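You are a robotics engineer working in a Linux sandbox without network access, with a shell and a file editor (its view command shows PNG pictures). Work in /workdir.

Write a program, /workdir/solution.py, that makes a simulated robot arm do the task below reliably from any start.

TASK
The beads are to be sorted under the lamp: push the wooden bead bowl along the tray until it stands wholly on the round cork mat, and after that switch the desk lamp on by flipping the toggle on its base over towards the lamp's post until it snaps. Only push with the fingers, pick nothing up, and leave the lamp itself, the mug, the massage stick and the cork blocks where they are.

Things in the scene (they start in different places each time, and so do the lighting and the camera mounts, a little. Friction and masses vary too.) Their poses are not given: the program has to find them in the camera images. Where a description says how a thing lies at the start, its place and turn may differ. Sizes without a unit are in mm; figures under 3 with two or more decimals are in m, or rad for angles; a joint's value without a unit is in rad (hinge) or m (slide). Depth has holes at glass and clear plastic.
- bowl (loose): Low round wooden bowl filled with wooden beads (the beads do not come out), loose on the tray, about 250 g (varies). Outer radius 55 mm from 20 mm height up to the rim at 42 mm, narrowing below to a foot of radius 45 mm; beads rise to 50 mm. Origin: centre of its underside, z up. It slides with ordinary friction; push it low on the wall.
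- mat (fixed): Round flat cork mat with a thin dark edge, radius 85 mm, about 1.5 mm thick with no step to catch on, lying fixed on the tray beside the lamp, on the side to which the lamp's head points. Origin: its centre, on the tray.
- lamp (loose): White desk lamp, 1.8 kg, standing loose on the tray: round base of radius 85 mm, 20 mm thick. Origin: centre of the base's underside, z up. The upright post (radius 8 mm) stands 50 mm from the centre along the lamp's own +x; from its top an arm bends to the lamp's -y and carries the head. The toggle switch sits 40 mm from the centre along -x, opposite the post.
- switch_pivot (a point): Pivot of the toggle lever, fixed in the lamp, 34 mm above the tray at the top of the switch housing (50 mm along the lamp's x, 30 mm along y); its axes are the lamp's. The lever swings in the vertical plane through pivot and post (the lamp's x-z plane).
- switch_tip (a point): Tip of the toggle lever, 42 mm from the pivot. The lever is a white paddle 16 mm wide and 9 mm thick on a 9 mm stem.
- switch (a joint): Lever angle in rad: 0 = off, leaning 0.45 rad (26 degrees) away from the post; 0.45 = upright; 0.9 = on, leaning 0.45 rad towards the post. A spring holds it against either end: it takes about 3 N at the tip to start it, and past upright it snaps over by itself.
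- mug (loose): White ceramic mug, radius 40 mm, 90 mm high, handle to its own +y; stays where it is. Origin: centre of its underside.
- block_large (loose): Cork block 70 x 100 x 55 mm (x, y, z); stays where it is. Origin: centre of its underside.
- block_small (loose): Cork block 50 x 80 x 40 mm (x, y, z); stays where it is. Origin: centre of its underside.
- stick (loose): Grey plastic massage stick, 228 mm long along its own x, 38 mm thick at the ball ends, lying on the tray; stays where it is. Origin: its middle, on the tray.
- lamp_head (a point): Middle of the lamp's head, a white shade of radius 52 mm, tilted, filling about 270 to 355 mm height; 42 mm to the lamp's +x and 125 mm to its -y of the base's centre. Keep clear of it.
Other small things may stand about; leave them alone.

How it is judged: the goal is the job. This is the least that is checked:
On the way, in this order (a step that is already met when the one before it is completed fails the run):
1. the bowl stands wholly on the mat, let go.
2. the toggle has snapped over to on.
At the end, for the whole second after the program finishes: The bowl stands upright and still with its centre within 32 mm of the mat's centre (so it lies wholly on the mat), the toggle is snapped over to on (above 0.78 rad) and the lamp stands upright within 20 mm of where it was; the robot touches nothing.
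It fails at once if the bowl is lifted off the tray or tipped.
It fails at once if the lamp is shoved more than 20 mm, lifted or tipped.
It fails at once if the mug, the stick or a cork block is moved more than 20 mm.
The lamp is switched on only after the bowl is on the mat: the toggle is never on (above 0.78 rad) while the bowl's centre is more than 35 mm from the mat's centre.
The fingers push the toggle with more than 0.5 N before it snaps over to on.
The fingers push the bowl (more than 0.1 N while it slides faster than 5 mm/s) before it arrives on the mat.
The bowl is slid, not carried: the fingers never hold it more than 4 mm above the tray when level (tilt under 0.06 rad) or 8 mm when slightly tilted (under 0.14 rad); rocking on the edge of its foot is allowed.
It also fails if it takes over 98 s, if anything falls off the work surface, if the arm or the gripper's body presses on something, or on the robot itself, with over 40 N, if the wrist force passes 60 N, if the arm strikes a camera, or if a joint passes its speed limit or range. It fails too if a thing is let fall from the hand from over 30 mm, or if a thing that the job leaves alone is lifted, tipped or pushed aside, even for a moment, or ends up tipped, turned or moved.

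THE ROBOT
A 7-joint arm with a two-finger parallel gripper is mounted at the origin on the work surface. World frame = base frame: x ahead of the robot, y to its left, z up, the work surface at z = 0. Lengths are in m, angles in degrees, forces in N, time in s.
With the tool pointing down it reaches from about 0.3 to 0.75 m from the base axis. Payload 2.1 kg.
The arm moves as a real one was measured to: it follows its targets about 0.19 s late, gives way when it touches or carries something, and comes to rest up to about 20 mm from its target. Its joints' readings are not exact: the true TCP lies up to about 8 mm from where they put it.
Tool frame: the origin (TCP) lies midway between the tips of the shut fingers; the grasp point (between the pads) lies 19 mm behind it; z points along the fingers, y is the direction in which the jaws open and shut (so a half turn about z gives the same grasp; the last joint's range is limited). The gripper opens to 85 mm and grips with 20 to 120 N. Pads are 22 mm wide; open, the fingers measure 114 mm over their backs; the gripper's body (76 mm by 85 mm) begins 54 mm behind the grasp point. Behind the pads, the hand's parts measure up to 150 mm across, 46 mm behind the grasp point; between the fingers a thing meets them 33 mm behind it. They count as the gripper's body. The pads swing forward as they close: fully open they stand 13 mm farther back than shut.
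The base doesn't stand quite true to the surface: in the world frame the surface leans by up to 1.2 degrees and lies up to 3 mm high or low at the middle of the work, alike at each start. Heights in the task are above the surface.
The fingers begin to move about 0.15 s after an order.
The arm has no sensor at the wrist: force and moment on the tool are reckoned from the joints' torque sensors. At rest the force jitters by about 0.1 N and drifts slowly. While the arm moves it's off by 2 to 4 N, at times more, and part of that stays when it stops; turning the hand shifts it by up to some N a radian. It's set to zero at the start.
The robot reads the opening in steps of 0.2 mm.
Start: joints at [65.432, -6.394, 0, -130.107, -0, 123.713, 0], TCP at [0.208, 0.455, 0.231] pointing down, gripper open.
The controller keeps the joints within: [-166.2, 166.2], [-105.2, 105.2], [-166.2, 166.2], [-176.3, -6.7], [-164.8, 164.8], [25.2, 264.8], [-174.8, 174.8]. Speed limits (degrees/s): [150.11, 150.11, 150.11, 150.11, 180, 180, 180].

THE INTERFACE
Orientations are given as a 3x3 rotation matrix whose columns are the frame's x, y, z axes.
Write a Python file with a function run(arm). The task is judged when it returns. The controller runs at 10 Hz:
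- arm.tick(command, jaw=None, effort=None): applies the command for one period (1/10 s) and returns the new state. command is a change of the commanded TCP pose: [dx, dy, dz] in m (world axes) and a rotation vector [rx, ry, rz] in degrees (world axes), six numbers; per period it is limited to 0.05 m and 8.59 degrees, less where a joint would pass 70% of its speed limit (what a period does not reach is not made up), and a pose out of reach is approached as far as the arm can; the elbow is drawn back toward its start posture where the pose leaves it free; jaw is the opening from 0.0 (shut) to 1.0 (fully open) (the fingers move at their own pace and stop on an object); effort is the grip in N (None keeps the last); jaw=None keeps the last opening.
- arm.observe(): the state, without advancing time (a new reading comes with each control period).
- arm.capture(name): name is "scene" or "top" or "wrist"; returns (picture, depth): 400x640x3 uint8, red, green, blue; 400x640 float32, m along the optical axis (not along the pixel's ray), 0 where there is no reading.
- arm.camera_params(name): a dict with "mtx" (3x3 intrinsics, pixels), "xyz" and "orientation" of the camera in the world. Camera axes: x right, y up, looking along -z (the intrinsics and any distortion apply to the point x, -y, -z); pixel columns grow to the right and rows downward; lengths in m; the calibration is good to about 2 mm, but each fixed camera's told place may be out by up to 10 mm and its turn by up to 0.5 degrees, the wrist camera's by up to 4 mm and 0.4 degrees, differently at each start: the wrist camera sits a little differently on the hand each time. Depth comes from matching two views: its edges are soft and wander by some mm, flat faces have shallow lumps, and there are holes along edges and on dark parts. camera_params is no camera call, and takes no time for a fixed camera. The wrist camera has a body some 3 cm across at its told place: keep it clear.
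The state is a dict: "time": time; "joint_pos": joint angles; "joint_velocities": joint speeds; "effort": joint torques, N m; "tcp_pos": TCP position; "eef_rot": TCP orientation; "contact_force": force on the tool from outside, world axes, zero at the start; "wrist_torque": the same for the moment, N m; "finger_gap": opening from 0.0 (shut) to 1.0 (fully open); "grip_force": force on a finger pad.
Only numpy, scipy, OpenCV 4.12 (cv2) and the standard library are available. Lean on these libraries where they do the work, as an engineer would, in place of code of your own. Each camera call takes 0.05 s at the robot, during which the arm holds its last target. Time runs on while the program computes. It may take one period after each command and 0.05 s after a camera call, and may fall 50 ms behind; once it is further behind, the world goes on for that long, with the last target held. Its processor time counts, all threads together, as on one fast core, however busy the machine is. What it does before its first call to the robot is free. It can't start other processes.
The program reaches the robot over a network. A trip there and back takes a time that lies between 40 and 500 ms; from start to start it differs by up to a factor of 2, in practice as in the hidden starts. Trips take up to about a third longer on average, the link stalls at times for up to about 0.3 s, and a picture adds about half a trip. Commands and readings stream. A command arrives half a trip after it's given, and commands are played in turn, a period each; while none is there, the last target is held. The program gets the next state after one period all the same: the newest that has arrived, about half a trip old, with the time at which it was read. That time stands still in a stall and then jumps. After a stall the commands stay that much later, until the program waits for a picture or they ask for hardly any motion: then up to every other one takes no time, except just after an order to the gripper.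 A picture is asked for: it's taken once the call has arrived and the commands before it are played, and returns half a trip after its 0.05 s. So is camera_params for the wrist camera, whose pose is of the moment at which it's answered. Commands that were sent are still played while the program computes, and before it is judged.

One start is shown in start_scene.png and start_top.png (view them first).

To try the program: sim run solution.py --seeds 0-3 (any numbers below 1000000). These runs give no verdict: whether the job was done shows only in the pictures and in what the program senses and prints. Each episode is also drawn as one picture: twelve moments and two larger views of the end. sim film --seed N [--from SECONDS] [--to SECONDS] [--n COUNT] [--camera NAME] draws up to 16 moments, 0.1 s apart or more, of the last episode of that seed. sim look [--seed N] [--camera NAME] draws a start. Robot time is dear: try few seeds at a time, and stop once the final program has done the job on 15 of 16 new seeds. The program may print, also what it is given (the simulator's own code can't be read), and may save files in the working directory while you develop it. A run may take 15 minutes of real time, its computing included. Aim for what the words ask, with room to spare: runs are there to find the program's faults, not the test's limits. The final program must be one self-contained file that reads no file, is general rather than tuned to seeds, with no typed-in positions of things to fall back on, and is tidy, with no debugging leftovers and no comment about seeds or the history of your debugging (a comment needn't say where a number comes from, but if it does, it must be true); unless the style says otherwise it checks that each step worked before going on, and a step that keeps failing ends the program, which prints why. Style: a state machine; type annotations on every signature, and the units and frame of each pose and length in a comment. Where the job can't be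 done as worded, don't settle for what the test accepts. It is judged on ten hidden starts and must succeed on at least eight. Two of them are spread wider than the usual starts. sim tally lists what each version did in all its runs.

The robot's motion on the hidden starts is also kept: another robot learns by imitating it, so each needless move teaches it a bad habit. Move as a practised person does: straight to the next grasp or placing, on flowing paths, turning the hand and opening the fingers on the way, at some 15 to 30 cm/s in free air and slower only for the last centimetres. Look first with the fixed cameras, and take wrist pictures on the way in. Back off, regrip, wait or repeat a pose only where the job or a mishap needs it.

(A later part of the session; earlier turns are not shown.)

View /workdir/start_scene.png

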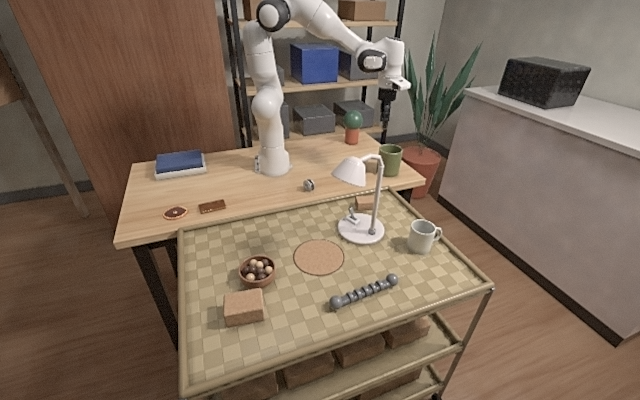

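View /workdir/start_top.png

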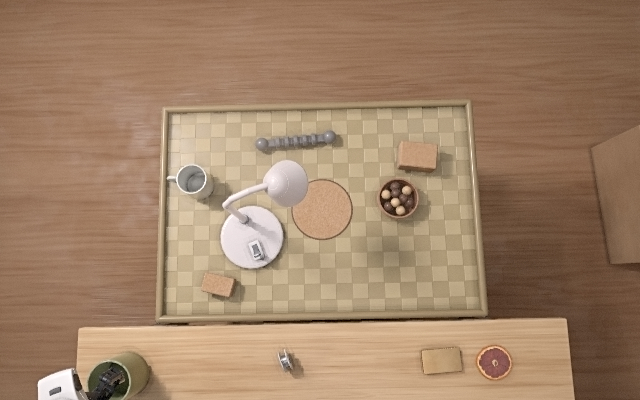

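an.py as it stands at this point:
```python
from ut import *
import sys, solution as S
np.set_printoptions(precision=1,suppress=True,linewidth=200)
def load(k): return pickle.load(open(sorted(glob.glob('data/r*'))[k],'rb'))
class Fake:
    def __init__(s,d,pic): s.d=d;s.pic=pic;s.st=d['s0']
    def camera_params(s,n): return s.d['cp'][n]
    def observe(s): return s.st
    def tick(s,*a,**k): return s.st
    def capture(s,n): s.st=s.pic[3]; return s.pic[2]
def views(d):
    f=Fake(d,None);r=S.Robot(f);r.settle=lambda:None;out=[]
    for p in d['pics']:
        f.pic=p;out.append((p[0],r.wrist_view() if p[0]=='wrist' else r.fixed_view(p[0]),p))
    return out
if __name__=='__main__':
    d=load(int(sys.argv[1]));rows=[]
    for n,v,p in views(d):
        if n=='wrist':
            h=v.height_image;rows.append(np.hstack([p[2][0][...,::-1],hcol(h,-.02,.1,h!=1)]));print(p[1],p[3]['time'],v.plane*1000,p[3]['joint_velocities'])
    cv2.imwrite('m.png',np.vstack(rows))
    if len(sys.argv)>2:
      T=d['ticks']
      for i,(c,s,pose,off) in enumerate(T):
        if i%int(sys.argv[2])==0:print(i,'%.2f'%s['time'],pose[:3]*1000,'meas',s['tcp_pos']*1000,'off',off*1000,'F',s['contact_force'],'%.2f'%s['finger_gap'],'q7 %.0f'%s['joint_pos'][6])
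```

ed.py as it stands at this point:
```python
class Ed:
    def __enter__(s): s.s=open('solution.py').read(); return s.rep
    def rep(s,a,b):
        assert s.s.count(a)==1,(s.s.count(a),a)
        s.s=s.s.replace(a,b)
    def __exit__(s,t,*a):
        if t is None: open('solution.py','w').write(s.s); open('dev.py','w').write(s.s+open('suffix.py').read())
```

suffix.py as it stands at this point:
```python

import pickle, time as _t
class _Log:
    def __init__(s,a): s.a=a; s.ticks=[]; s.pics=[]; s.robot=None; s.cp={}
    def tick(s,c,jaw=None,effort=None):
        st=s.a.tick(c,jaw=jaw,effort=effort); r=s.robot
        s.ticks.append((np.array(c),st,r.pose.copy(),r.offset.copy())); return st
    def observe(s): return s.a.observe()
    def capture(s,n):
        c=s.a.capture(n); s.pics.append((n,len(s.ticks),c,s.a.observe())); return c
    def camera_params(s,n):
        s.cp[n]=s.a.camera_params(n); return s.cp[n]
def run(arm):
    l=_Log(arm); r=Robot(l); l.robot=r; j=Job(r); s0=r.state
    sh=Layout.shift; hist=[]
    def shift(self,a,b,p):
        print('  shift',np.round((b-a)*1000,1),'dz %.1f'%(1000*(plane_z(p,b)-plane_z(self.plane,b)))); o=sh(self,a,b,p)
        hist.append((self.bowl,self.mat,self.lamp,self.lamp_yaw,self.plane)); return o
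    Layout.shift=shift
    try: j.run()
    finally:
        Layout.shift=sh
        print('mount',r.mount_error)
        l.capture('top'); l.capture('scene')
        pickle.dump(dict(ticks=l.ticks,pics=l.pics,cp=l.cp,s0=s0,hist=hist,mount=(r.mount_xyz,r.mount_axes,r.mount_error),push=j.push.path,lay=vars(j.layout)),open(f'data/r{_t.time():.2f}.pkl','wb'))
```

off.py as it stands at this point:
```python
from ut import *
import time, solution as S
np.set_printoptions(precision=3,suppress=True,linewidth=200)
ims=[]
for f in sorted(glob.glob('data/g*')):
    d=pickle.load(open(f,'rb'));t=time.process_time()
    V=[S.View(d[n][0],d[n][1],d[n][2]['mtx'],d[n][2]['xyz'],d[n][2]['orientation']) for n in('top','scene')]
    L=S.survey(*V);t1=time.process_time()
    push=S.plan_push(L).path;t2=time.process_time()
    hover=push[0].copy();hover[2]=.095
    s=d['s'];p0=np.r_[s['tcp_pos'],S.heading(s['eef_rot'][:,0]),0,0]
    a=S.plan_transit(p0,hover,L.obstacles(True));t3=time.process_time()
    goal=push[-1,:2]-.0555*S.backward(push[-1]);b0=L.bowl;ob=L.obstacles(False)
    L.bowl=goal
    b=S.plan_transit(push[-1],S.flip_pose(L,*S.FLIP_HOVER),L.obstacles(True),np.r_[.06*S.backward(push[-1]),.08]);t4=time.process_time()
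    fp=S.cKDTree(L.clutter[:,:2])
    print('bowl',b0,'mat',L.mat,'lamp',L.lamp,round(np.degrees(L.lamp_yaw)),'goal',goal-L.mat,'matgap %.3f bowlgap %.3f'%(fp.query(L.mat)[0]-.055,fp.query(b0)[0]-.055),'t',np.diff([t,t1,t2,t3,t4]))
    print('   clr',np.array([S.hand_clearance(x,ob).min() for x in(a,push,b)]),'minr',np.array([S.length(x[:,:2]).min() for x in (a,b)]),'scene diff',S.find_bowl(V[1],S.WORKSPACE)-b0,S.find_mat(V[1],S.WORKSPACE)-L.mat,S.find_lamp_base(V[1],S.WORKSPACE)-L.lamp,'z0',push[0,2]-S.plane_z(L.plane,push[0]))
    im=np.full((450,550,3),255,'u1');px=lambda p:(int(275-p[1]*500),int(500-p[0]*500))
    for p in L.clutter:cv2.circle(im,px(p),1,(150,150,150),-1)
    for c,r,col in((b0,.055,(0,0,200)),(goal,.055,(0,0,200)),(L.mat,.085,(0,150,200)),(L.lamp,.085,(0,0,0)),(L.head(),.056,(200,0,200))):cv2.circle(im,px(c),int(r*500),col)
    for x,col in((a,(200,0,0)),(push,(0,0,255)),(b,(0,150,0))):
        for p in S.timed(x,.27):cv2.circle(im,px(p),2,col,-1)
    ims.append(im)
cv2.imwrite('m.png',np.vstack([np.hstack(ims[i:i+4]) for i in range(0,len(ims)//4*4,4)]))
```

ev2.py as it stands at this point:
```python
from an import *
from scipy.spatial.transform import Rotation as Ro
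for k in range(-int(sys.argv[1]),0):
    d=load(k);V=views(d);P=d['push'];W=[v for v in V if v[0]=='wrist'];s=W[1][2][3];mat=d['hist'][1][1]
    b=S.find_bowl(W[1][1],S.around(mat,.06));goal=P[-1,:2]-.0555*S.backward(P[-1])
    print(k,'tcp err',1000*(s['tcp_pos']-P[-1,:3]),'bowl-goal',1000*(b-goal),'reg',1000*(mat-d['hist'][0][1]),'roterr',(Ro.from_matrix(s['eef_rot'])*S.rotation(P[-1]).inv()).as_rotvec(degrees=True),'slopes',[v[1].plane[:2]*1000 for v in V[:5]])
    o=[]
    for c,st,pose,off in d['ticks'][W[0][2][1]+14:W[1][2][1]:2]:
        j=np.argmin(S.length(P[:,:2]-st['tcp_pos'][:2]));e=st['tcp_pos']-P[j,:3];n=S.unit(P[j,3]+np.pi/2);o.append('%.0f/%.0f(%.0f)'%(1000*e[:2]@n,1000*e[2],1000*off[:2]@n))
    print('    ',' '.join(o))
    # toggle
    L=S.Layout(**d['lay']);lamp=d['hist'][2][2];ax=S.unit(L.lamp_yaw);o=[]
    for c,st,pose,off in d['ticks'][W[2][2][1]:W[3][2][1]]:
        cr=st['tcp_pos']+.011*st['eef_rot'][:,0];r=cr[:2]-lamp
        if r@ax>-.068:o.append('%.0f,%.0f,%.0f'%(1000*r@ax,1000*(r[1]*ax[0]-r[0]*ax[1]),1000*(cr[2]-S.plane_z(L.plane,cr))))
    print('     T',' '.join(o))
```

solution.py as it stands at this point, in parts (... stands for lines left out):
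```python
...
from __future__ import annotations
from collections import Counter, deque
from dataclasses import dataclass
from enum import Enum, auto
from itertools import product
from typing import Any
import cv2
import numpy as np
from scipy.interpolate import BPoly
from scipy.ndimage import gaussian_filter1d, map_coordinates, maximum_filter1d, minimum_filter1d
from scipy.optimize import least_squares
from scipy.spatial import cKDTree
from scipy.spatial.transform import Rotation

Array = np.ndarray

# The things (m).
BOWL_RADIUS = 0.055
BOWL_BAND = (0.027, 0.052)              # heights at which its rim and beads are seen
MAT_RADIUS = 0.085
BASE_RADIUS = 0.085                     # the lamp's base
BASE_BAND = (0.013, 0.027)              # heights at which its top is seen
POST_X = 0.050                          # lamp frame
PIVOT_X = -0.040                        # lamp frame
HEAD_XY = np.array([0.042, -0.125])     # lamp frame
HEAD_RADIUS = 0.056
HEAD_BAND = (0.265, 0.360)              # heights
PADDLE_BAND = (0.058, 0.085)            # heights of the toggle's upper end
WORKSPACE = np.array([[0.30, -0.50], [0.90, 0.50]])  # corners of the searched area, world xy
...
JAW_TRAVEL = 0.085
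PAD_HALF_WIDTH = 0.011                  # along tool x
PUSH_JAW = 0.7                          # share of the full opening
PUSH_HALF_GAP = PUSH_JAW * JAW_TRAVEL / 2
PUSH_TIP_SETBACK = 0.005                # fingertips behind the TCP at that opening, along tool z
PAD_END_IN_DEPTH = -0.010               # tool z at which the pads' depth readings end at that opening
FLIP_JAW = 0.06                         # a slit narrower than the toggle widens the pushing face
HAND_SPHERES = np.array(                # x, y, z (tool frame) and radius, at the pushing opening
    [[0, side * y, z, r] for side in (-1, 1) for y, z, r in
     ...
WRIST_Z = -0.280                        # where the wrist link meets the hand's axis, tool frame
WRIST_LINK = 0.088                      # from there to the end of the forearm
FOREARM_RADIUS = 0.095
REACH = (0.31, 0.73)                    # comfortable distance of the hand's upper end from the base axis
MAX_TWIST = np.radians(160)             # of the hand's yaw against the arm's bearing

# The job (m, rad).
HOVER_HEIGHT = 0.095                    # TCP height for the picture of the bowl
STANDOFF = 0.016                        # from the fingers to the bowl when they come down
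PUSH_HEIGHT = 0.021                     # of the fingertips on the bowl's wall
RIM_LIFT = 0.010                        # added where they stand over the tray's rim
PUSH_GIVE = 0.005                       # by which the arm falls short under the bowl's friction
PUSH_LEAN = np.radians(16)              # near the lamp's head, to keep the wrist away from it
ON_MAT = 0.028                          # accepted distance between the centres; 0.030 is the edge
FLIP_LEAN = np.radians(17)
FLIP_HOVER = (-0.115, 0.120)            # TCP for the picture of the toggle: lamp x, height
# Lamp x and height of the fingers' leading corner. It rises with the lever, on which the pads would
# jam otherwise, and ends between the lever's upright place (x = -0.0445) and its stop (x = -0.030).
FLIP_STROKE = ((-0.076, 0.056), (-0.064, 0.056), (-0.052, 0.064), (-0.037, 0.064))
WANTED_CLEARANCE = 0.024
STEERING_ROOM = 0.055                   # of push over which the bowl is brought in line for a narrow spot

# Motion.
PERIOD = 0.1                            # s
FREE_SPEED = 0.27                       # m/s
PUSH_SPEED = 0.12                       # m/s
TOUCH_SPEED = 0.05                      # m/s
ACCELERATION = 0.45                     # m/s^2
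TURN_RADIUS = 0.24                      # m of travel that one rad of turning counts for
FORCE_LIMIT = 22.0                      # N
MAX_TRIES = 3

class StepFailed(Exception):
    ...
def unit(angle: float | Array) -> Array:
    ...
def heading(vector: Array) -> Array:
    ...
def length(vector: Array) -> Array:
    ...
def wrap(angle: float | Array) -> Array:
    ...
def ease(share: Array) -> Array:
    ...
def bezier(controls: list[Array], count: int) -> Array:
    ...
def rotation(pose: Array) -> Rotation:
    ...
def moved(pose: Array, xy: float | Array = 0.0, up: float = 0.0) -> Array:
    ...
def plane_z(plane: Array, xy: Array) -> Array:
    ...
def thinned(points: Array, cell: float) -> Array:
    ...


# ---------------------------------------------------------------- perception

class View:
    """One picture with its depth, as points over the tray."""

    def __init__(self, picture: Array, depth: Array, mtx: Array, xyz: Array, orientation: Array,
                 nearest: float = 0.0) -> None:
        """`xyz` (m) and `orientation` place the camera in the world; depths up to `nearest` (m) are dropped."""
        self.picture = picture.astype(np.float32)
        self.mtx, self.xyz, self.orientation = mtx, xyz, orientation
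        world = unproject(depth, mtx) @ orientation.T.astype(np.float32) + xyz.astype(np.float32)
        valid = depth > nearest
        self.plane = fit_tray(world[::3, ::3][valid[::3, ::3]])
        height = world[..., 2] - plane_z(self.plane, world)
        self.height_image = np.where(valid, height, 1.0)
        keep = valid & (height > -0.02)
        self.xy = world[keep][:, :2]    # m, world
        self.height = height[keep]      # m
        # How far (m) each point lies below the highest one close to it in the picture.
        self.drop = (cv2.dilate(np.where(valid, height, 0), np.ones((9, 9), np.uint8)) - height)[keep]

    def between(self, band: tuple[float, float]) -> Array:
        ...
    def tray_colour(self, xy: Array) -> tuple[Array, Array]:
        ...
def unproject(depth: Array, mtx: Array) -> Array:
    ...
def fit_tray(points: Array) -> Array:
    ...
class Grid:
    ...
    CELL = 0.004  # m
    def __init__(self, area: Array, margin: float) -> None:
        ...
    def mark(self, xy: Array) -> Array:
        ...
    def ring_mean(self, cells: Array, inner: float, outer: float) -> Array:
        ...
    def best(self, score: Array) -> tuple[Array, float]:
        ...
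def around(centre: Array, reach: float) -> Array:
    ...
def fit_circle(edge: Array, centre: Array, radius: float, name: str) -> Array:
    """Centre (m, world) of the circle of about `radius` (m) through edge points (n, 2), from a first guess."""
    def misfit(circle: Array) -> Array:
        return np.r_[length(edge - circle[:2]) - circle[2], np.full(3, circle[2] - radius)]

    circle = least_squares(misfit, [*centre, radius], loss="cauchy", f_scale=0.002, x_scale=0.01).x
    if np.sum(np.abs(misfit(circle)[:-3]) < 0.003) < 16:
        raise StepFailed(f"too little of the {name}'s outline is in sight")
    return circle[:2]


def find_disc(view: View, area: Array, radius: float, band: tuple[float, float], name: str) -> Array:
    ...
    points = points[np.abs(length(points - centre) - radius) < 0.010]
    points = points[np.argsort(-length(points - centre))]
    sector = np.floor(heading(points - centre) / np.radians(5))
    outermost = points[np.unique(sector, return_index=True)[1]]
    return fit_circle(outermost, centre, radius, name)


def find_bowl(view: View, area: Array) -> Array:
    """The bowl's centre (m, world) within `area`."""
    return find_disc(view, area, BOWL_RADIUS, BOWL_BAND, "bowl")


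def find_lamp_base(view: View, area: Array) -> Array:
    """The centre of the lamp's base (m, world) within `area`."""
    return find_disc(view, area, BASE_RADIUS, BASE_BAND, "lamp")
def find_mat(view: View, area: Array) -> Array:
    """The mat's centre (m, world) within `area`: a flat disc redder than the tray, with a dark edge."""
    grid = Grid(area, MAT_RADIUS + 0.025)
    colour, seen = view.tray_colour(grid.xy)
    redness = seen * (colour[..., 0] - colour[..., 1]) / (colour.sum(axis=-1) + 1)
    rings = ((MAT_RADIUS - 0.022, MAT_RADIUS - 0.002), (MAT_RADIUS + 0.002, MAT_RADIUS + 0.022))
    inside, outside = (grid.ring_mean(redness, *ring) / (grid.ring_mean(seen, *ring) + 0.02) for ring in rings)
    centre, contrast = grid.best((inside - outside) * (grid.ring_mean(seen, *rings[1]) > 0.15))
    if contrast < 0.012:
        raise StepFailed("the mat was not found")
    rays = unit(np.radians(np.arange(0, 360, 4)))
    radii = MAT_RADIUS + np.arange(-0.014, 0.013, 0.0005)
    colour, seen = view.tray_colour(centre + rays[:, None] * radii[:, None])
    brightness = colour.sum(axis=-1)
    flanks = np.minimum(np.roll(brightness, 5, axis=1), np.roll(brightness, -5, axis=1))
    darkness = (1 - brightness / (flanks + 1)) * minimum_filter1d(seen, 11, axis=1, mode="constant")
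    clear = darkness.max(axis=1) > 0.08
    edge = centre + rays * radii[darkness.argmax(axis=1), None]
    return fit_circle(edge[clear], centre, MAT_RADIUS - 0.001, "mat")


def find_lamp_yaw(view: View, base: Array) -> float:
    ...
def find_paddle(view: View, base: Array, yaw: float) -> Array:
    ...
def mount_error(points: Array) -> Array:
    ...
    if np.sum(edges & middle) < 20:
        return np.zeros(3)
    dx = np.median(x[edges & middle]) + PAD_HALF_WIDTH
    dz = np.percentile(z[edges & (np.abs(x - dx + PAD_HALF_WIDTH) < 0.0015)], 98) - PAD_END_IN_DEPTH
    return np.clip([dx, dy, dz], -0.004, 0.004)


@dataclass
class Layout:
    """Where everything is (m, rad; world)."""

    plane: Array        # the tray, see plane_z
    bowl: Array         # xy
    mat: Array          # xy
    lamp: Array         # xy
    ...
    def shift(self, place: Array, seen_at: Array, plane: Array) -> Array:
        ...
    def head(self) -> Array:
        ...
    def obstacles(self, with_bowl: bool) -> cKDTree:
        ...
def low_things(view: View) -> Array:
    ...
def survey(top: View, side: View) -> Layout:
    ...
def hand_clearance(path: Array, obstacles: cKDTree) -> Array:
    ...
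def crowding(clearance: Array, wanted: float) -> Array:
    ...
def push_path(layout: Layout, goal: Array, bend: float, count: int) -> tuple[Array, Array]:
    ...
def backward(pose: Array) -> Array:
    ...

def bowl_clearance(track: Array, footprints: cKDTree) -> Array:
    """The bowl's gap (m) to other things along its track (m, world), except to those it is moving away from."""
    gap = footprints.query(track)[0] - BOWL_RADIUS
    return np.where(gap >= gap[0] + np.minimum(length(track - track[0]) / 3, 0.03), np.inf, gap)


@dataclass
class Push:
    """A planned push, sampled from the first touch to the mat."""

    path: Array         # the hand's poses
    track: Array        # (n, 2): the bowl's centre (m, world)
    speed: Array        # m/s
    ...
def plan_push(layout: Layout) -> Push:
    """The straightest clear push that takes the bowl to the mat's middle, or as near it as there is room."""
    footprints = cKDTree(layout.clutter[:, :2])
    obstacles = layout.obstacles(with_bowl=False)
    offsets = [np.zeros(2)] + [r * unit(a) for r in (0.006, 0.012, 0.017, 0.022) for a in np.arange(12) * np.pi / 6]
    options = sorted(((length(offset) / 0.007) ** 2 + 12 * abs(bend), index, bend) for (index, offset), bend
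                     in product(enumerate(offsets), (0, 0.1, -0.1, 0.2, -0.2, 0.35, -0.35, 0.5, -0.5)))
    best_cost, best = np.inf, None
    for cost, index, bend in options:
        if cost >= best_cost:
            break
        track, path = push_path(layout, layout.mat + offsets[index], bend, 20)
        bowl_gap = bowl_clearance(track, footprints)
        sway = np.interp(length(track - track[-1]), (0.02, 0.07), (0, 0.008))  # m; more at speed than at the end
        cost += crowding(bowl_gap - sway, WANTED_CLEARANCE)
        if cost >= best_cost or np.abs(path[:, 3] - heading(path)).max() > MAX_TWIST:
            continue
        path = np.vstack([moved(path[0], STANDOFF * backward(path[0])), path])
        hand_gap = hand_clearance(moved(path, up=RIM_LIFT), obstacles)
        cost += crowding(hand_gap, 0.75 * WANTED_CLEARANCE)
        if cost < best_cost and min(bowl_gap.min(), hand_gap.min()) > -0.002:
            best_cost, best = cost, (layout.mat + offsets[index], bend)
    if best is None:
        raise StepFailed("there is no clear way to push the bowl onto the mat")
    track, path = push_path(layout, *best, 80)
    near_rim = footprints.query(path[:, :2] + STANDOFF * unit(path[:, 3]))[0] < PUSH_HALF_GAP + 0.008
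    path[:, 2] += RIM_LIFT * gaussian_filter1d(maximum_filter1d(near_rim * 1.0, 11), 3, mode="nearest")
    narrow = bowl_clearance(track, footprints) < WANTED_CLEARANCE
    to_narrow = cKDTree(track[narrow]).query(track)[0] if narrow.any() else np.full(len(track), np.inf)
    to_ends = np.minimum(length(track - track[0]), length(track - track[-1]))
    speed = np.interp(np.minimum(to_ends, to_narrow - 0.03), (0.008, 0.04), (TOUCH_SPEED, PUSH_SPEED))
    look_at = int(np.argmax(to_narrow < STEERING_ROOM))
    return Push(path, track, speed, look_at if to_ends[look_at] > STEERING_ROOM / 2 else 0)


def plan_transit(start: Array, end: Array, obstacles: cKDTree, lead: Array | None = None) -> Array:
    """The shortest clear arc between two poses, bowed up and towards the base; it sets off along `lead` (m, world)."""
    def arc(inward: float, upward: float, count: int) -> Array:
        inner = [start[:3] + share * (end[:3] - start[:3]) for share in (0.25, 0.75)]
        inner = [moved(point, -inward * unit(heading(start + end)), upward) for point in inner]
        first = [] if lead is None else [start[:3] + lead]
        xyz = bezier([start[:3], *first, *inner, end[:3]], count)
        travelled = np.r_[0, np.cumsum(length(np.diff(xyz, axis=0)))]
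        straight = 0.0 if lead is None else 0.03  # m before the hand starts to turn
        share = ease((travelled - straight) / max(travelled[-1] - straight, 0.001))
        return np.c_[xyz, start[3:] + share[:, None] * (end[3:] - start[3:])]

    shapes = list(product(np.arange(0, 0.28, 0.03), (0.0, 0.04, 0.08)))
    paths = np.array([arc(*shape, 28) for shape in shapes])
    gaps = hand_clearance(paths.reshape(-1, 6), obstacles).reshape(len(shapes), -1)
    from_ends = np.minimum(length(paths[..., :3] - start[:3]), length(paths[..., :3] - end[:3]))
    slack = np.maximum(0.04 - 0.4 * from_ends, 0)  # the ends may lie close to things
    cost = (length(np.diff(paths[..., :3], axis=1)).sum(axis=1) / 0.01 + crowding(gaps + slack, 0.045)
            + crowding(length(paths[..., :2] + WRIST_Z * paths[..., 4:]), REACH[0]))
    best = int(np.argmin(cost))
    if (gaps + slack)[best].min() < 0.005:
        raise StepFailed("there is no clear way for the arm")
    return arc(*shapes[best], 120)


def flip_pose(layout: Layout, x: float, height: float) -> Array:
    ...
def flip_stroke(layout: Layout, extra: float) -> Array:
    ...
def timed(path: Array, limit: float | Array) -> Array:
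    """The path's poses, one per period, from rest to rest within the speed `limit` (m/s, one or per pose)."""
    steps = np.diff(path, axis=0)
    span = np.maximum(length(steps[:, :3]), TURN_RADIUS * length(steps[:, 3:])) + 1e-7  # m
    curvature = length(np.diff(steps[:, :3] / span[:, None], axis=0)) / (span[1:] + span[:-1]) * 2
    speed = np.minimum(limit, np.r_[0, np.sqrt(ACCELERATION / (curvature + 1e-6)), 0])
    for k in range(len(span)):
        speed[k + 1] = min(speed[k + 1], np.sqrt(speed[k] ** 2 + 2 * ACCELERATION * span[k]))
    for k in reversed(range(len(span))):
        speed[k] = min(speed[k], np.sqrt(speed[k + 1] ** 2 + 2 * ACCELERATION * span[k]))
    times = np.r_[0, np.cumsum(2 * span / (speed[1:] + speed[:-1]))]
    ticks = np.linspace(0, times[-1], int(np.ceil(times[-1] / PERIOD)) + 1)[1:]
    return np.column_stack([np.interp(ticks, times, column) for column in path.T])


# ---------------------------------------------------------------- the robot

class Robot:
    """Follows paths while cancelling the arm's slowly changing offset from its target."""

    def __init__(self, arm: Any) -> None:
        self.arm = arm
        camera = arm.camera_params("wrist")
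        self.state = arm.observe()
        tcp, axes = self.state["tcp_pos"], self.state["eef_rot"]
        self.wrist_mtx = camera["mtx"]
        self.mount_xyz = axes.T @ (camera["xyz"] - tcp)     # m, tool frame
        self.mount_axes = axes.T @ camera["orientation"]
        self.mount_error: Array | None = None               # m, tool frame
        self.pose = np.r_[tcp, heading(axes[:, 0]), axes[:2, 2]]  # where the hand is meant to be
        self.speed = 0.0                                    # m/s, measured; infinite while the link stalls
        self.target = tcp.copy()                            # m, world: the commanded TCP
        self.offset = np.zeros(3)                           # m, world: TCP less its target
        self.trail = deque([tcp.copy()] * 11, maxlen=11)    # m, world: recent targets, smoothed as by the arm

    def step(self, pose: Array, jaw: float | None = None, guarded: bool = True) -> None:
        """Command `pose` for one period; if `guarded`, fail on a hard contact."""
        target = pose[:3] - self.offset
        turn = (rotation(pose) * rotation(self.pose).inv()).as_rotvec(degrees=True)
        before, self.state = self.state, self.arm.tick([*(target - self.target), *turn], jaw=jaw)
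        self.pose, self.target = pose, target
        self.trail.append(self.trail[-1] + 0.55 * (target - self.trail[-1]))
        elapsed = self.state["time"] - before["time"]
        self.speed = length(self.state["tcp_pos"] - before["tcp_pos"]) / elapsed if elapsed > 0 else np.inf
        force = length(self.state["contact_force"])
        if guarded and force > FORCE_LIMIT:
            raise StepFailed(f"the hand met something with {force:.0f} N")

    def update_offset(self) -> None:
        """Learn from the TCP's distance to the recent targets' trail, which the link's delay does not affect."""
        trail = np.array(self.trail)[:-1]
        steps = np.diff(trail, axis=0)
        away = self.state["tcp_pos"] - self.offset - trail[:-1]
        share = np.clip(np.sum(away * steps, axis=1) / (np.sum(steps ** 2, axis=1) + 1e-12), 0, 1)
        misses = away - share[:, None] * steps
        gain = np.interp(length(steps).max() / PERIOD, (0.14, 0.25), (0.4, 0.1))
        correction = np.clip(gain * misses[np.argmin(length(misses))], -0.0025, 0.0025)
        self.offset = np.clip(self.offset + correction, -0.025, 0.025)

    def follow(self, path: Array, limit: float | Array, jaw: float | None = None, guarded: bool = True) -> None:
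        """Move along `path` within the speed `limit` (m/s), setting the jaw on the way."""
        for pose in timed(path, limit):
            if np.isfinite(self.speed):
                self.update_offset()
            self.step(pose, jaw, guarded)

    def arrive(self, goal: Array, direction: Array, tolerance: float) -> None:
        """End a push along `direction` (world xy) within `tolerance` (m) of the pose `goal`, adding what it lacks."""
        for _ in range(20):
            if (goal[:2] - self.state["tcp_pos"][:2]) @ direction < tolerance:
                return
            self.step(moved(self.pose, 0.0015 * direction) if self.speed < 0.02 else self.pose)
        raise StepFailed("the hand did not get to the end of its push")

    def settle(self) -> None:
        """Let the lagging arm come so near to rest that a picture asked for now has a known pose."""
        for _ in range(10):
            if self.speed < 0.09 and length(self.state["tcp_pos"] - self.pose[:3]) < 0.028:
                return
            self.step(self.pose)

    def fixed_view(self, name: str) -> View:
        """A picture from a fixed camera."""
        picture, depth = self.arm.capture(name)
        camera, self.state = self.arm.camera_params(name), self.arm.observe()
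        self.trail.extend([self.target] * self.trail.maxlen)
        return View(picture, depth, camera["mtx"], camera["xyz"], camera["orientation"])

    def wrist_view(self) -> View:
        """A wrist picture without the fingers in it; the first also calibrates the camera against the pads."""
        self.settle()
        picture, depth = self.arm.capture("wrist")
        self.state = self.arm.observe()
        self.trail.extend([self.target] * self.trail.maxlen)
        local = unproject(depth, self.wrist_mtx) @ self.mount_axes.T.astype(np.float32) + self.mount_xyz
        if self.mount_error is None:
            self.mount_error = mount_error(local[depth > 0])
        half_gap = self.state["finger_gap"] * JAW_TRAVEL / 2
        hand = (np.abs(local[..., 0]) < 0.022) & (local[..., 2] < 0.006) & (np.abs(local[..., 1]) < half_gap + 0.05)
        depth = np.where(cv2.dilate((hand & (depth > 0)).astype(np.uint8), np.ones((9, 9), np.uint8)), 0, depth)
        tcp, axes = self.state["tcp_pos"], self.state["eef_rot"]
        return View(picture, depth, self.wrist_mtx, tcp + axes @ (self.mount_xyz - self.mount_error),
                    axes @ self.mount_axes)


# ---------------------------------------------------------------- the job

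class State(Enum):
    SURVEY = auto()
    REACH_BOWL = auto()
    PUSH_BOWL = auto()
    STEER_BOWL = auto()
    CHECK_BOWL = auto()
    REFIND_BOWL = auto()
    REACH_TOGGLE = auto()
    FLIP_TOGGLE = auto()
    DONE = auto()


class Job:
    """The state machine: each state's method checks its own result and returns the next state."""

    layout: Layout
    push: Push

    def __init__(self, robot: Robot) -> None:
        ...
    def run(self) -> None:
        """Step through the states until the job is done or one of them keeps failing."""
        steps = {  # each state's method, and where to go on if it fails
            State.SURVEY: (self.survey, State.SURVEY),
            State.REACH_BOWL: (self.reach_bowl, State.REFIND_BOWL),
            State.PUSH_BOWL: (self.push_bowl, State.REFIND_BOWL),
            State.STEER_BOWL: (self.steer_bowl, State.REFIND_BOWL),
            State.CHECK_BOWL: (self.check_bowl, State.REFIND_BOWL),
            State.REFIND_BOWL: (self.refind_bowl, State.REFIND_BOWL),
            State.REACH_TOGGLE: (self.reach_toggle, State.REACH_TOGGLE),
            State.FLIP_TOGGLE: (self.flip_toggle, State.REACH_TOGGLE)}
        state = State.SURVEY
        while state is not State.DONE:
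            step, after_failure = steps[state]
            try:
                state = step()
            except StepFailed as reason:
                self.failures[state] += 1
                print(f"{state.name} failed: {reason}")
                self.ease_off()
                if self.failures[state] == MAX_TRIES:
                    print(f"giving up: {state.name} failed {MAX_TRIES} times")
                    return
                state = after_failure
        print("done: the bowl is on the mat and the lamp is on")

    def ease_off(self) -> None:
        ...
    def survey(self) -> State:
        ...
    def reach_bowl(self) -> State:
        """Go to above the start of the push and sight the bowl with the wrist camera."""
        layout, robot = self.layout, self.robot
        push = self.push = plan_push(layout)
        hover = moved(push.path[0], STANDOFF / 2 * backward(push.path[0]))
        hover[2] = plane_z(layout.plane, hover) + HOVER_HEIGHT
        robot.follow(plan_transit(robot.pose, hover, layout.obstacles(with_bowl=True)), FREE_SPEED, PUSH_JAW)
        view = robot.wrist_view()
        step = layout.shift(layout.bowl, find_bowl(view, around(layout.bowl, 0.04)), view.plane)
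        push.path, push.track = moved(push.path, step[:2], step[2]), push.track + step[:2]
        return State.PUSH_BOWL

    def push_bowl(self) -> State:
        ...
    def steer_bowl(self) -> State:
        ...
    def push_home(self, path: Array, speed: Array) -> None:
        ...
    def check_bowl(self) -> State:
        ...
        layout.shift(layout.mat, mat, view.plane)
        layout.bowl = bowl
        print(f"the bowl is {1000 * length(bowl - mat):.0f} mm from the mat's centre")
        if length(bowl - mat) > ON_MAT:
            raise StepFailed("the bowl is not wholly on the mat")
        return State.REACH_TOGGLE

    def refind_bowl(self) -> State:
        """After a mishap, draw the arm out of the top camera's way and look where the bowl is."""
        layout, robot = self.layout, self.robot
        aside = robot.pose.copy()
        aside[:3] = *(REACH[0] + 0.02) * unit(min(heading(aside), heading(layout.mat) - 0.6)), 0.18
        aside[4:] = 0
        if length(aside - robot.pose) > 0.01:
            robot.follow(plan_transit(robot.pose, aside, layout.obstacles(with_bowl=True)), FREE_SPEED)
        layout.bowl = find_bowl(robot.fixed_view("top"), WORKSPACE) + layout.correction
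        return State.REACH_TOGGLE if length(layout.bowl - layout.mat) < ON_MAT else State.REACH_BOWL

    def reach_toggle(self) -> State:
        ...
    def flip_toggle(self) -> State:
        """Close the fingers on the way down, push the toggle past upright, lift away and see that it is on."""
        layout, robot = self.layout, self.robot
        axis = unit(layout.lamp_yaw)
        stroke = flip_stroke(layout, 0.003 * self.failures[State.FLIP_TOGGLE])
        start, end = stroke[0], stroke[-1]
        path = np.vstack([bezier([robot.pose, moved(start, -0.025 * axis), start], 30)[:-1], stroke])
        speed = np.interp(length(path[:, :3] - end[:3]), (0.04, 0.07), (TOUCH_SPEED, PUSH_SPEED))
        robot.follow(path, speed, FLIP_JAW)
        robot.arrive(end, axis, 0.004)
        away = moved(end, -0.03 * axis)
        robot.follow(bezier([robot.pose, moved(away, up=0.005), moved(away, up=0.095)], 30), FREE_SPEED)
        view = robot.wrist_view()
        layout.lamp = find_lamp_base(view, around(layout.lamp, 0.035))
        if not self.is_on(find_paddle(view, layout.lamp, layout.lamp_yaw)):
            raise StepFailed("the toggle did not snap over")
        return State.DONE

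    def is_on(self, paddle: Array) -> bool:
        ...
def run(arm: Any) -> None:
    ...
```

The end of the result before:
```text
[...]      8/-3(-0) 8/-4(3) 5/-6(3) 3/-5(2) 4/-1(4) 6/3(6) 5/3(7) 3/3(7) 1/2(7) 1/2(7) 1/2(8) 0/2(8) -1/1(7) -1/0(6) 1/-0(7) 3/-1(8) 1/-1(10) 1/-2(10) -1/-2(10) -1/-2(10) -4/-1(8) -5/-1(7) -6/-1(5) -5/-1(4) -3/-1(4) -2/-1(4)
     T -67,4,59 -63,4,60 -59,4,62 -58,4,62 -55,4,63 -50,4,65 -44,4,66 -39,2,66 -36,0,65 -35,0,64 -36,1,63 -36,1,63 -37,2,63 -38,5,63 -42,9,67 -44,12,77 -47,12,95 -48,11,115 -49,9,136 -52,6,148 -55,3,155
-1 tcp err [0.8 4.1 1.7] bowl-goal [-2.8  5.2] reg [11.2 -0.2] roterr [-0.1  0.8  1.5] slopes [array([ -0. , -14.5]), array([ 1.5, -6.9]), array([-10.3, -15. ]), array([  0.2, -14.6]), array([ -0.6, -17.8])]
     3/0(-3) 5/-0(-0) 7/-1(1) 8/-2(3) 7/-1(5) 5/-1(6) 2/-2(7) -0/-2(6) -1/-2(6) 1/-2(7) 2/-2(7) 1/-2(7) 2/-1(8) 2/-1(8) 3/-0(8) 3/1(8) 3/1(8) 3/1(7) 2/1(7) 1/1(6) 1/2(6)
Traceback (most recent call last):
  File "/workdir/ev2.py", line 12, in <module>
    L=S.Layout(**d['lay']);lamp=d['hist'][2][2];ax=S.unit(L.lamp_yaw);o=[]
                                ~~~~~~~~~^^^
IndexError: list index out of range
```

```bash
cd /workdir; python3 -c "
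from an import *
rows=[]
for k in (-2,-1):
  d=load(k);V=views(d);print([v[0] for v in V]);t=V[3];w=V[4];L=S.survey(V[0][1],V[1][1])
  h=t[1].height_image;a=np.hstack([t[2][2][0][...,::-1][150:350,230:390],hcol(h,-.02,.1,h!=1)[150:350,230:390]])
  h=w[1].height_image
  rows.append(np.hstack([cv2.resize(a,None,fx=2,fy=2),w[2][2][0][...,::-1],hcol(h,-.02,.1,h!=1)]))
  for v in (V[2][1],w[1]):
    c=S.find_bowl(v,S.WORKSPACE);r=S.length(v.xy-c)
    print([np.percentile(r[(v.height>a)&(v.height<a+.004)&(r<.066)],[90,98])*1000 for a in (.027,.031,.035,.039)])
cv2.imwrite('m.png',np.vstack(rows))"
```

View /workdir/m.png

```text
['top', 'scene', 'wrist', 'top', 'wrist', 'wrist', 'wrist', 'top', 'scene']
[array([51.7, 58.2]), array([51.6, 56.7]), array([50.6, 54.9]), array([52.7, 54.6])]
[array([64.1, 65.4]), array([63.4, 65.3]), array([52.2, 65.4]), array([52.3, 54.4])]
['top', 'scene', 'wrist', 'top', 'wrist', 'top', 'wrist', 'wrist', 'top', 'scene']
[array([51.3, 58.1]), array([51.2, 56.9]), array([50.8, 55.4]), array([52.8, 54.3])]
[array([60. , 63.9]), array([57. , 63.6]), array([55. , 64.5]), array([52.5, 55. ])]
```

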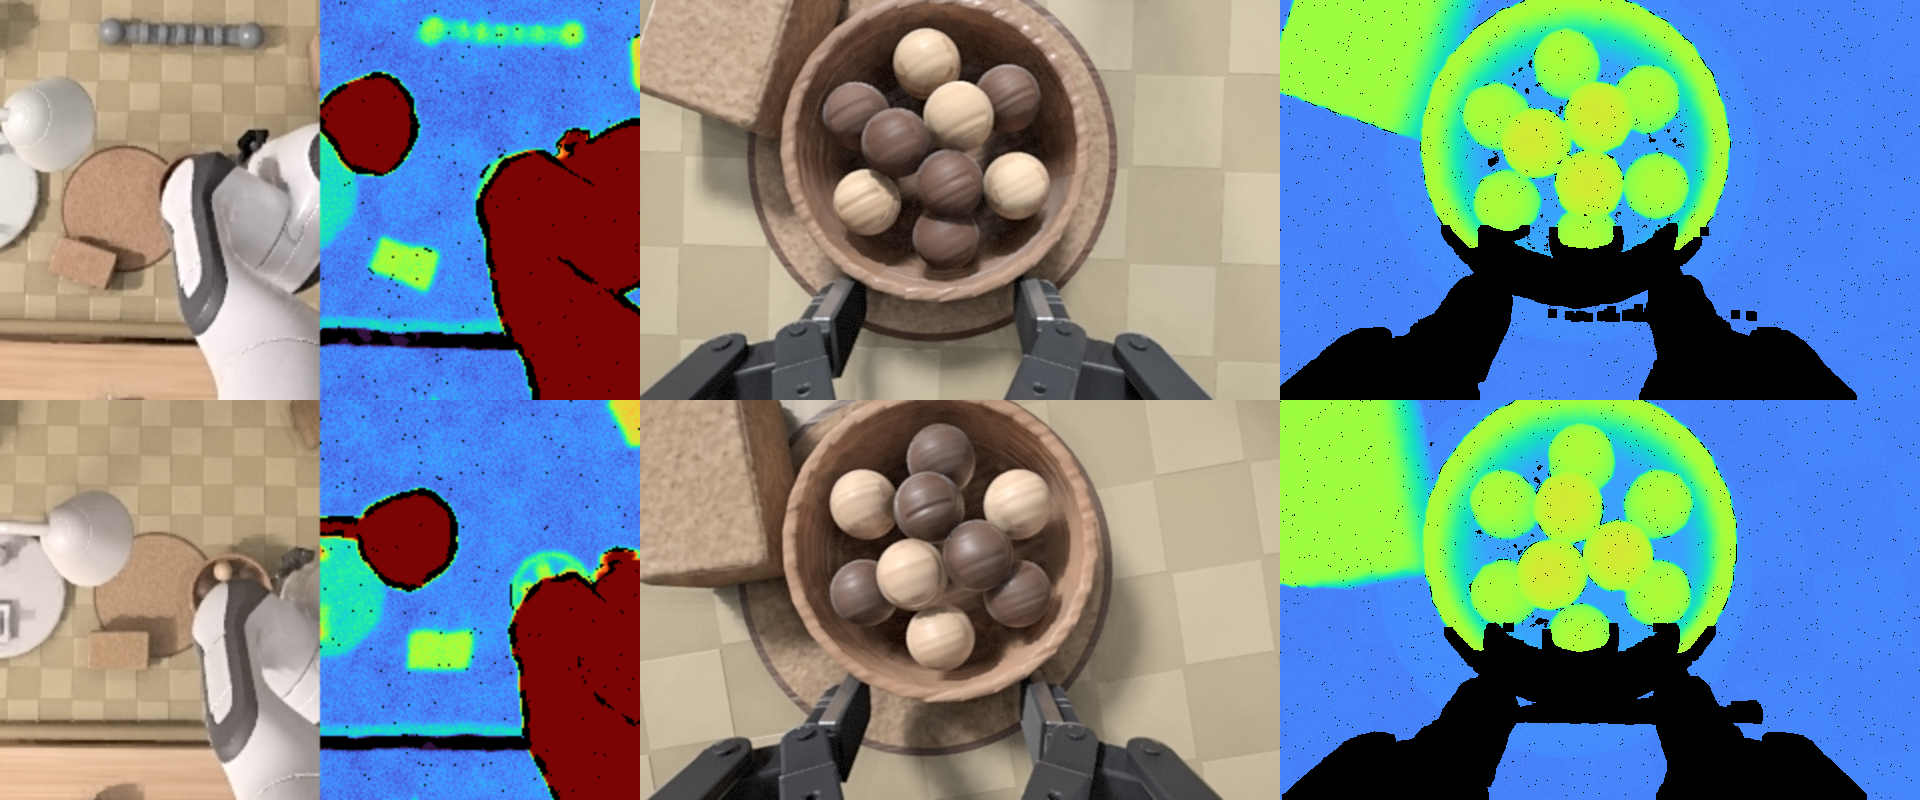

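```bash
cd /workdir; python3 - <<'E'
from ed import Ed
s=open('solution.py').read()
def between(a,b): i=s.index(a); return s[i:s.index(b,i)]
with Ed() as rep:
    rep(between("@dataclass\nclass Push","    footprints = cKDTree"),'''def plan_push(layout: Layout) -> tuple[Array, Array]:
    """The straightest clear path that pushes the bowl to the mat's middle, and the speed (m/s) for each pose."""
''')
    rep(between("    look_at = int(","def plan_transit"),'''    drift = PUSH_DRIFT * ease(length(track - track[0]) / 0.1)
    return moved(path, drift[:, None] * unit(heading(path))), speed


''')
    rep(between("STEERING_ROOM =","\n# Motion"),"")
    rep("PUSH_LEAN =","PUSH_DRIFT = 0.005                      # measured: the bowl ends this much nearer the base than the arm reads\nPUSH_LEAN =")
    rep("    STEER_BOWL = auto()\n","")
    rep("            State.STEER_BOWL: (self.steer_bowl, State.REFIND_BOWL),\n","")
    rep("    push: Push\n","    push: Array         # the planned path from the first touch of the bowl to the mat\n    push_speed: Array   # m/s along it\n")
    rep(between("        push = self.push = plan_push","    def refind_bowl"),'''        push, self.push_speed = plan_push(layout)
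        hover = moved(push[0], STANDOFF / 2 * backward(push[0]))
        hover[2] = plane_z(layout.plane, hover) + HOVER_HEIGHT
        robot.follow(plan_transit(robot.pose, hover, layout.obstacles(with_bowl=True)), FREE_SPEED, PUSH_JAW)
        view = robot.wrist_view()
        step = layout.shift(layout.bowl, find_bowl(view, around(layout.bowl, 0.04), RIM_BAND), view.plane)
        self.push = moved(push, step[:2], step[2])
        return State.PUSH_BOWL

    def push_bowl(self) -> State:
        """Swing down behind the bowl and push it to the mat in one stroke."""
        robot, touch, end = self.robot, self.push[0], self.push[-1]
        behind = moved(touch, 1.5 * STANDOFF * backward(touch))
        descent = bezier([robot.pose, moved(behind, up=0.045), moved(behind, up=0.004), behind, touch], 40)[:-1]
        descent_speed = np.interp(length(descent[:, :3] - touch[:3]), (0.008, 0.045), (TOUCH_SPEED, APPROACH_SPEED))
        robot.follow(np.vstack([descent, self.push, moved(end, -PUSH_GIVE * backward(end))]),
                     np.r_[descent_speed, self.push_speed, TOUCH_SPEED])
        robot.arrive(end, -backward(end), 0.007)
        return State.CHECK_BOWL

    def check_bowl(self) -> State:
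        """See with the wrist camera that the bowl is wholly on the mat."""
        layout, view = self.layout, self.robot.wrist_view()
        bowl, doubt = find_bowl(view, around(layout.mat, 0.06), RIM_BAND), 0.0
        try:
            layout.shift(layout.mat, find_mat(view, around(layout.mat, 0.02)), view.plane)
        except StepFailed as reason:
            print(f"going by the mat's place in the top view: {reason}")
            doubt = 0.006  # m
        layout.bowl = bowl
        print(f"the bowl is {1000 * length(bowl - layout.mat):.0f} mm from the mat's centre")
        if length(bowl - layout.mat) + doubt > ON_MAT:
            raise StepFailed("the bowl is not wholly on the mat")
        return State.REACH_TOGGLE

''')
    rep("PUSH_SPEED = 0.12 ","APPROACH_SPEED = 0.15                   # m/s\nPUSH_SPEED = 0.12 ")
    rep("(0.04, 0.07), (TOUCH_SPEED, PUSH_SPEED))\n        robot.follow(path, speed","(0.04, 0.075), (TOUCH_SPEED, APPROACH_SPEED))\n        robot.follow(path, speed")
    rep("# heights at which its rim and beads are seen\n","# heights at which the fixed cameras see its rim and beads\nRIM_BAND = (0.037, 0.052)               # the same for the sharper wrist camera\n")
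    rep('''def find_bowl(view: View, area: Array) -> Array:
    """The bowl's centre (m, world) within `area`."""
    return find_disc(view, area, BOWL_RADIUS, BOWL_BAND, "bowl")''','''def find_bowl(view: View, area: Array, band: tuple[float, float] = BOWL_BAND) -> Array:
    """The bowl's centre (m, world) within `area`, from the points in the height `band` (m)."""
    return find_disc(view, area, BOWL_RADIUS, band, "bowl")''')
    rep("< 0.003) < 16","< 0.003) < 13")
    rep("MAT_RADIUS - 0.001,","MAT_RADIUS - 0.0017,")
    rep(between("        half_gap = self.state","        tcp, axes = self.state[\"tcp_pos\"], self.state[\"eef_rot\"]\n        return View"),'''        x, y, z = np.moveaxis(local - self.mount_error, -1, 0)
        beside_gap = np.abs(y) - self.state["finger_gap"] * JAW_TRAVEL / 2
        pads = (np.abs(x) < 0.015) & (z < 0) & (np.abs(beside_gap - 0.007) < 0.011)
        hand = (depth > 0) & (pads | (np.abs(x) < 0.024) & (z < -0.036))
        depth = np.where(cv2.dilate(hand.astype(np.uint8), np.ones((9, 9), np.uint8)), 0, depth)
''')
    rep('''xyz: Array, orientation: Array,
                 nearest: float = 0.0) -> None:
        """`xyz` (m) and `orientation` place the camera in the world; depths up to `nearest` (m) are dropped."""''','''xyz: Array, orientation: Array) -> None:
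        """`xyz` (m) and `orientation` place the camera in the world."""''')
    rep("depth > nearest","depth > 0")
    rep('''        camera, self.state = self.arm.camera_params(name), self.arm.observe()
        self.trail.extend([self.target] * self.trail.maxlen)
''','''        camera = self.arm.camera_params(name)
''')
E
sed -i 's/push=j.push.path/push=getattr(j,"push",None)/' suffix.py; cat solution.py suffix.py > dev.py; sed -i 's/S.plan_push(L).path/S.plan_push(L)[0]/' off.py ev.py; sed -i 's/S.around(mat,.06))/S.around(mat,.06),S.RIM_BAND)/' ev2.py
python3 -c "
from an import *
fc=S.fit_circle
def f(e,c,r,n):
  o=fc(e,c,r,n);print('  ',n,len(e),(abs(S.length(e-o)-np.median(S.length(e-o)))<.003).sum(),'r %.1f'%(1000*np.median(S.length(e-o))),end=';');return o
ims=[]
for k in range(-9,0):
  S.fit_circle=fc
  d=load(k);V=views(d);L=S.survey(V[0][1],V[1][1]);W=[v[1] for v in V if v[0]=='wrist'];S.fit_circle=f
  S.find_bowl(W[0],S.around(L.bowl,.04),S.RIM_BAND)
  m=S.find_mat(W[1],S.around(L.mat,.025));print(1000*(S.find_bowl(W[1],S.around(L.mat,.06),S.RIM_BAND)-m),end='')
  for w in W[2:]:
    b=S.find_lamp_base(w,S.around(L.lamp,.035));print('%.0f'%(1000*((S.find_paddle(w,b,L.lamp_yaw)-b)@S.unit(L.lamp_yaw)+.04)),end='')
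  print()
  ims.append(np.hstack([hcol(w.height_image,-.02,.1,w.height_image!=1) for w in W[1:]]))
cv2.imwrite('m.png',np.vstack(ims[-3:]))
"
```

View /workdir/m.png

```text
   bowl 72 72 r 54.8;   mat 53 53 r 83.3;   bowl 72 60 r 55.2;[ -1.3 -14.9]   lamp 62 59 r 84.6;-18   lamp 67 66 r 84.2;12
   bowl 65 62 r 54.9;   mat 54 53 r 83.4;   bowl 72 56 r 55.7;[2.1 1.9]   lamp 51 45 r 85.1;-19   lamp 61 61 r 84.0;12
   bowl 64 61 r 54.9;   mat 42 42 r 83.3;   bowl 72 64 r 55.2;[ -4.5 -11.4]   lamp 51 44 r 84.6;-18   lamp 60 60 r 84.1;12
   bowl 65 62 r 54.9;   mat 53 51 r 83.4;   bowl 72 57 r 55.4;[6.  2.3]   lamp 53 50 r 85.2;-19   lamp 60 60 r 84.2;11
   bowl 72 72 r 54.7;   mat 60 60 r 83.4;   bowl 72 63 r 55.3;[-6.   0.2]   lamp 53 48 r 84.6;-18   lamp 59 59 r 84.4;13
   bowl 72 72 r 55.0;   mat 61 60 r 83.6;   bowl 72 68 r 55.3;[-8.9 -3.5]   lamp 53 49 r 84.5;-19   lamp 61 61 r 84.3;12
   bowl 72 72 r 54.8;   mat 50 50 r 83.3;   bowl 72 70 r 55.2;[-9.9 -3.1]   lamp 52 46 r 84.4;-19   lamp 61 60 r 84.1;12
   bowl 60 59 r 54.8;   mat 47 47 r 83.3;   bowl 72 67 r 55.2;[4.7 0.1]   lamp 51 48 r 84.7;-19   lamp 61 61 r 84.1;12
   bowl 64 62 r 55.0;   mat 42 40 r 83.4;   bowl 72 60 r 55.4;[10.5  4.7]   lamp 53 46 r 84.8;-19   lamp 61 61 r 84.3;12
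```

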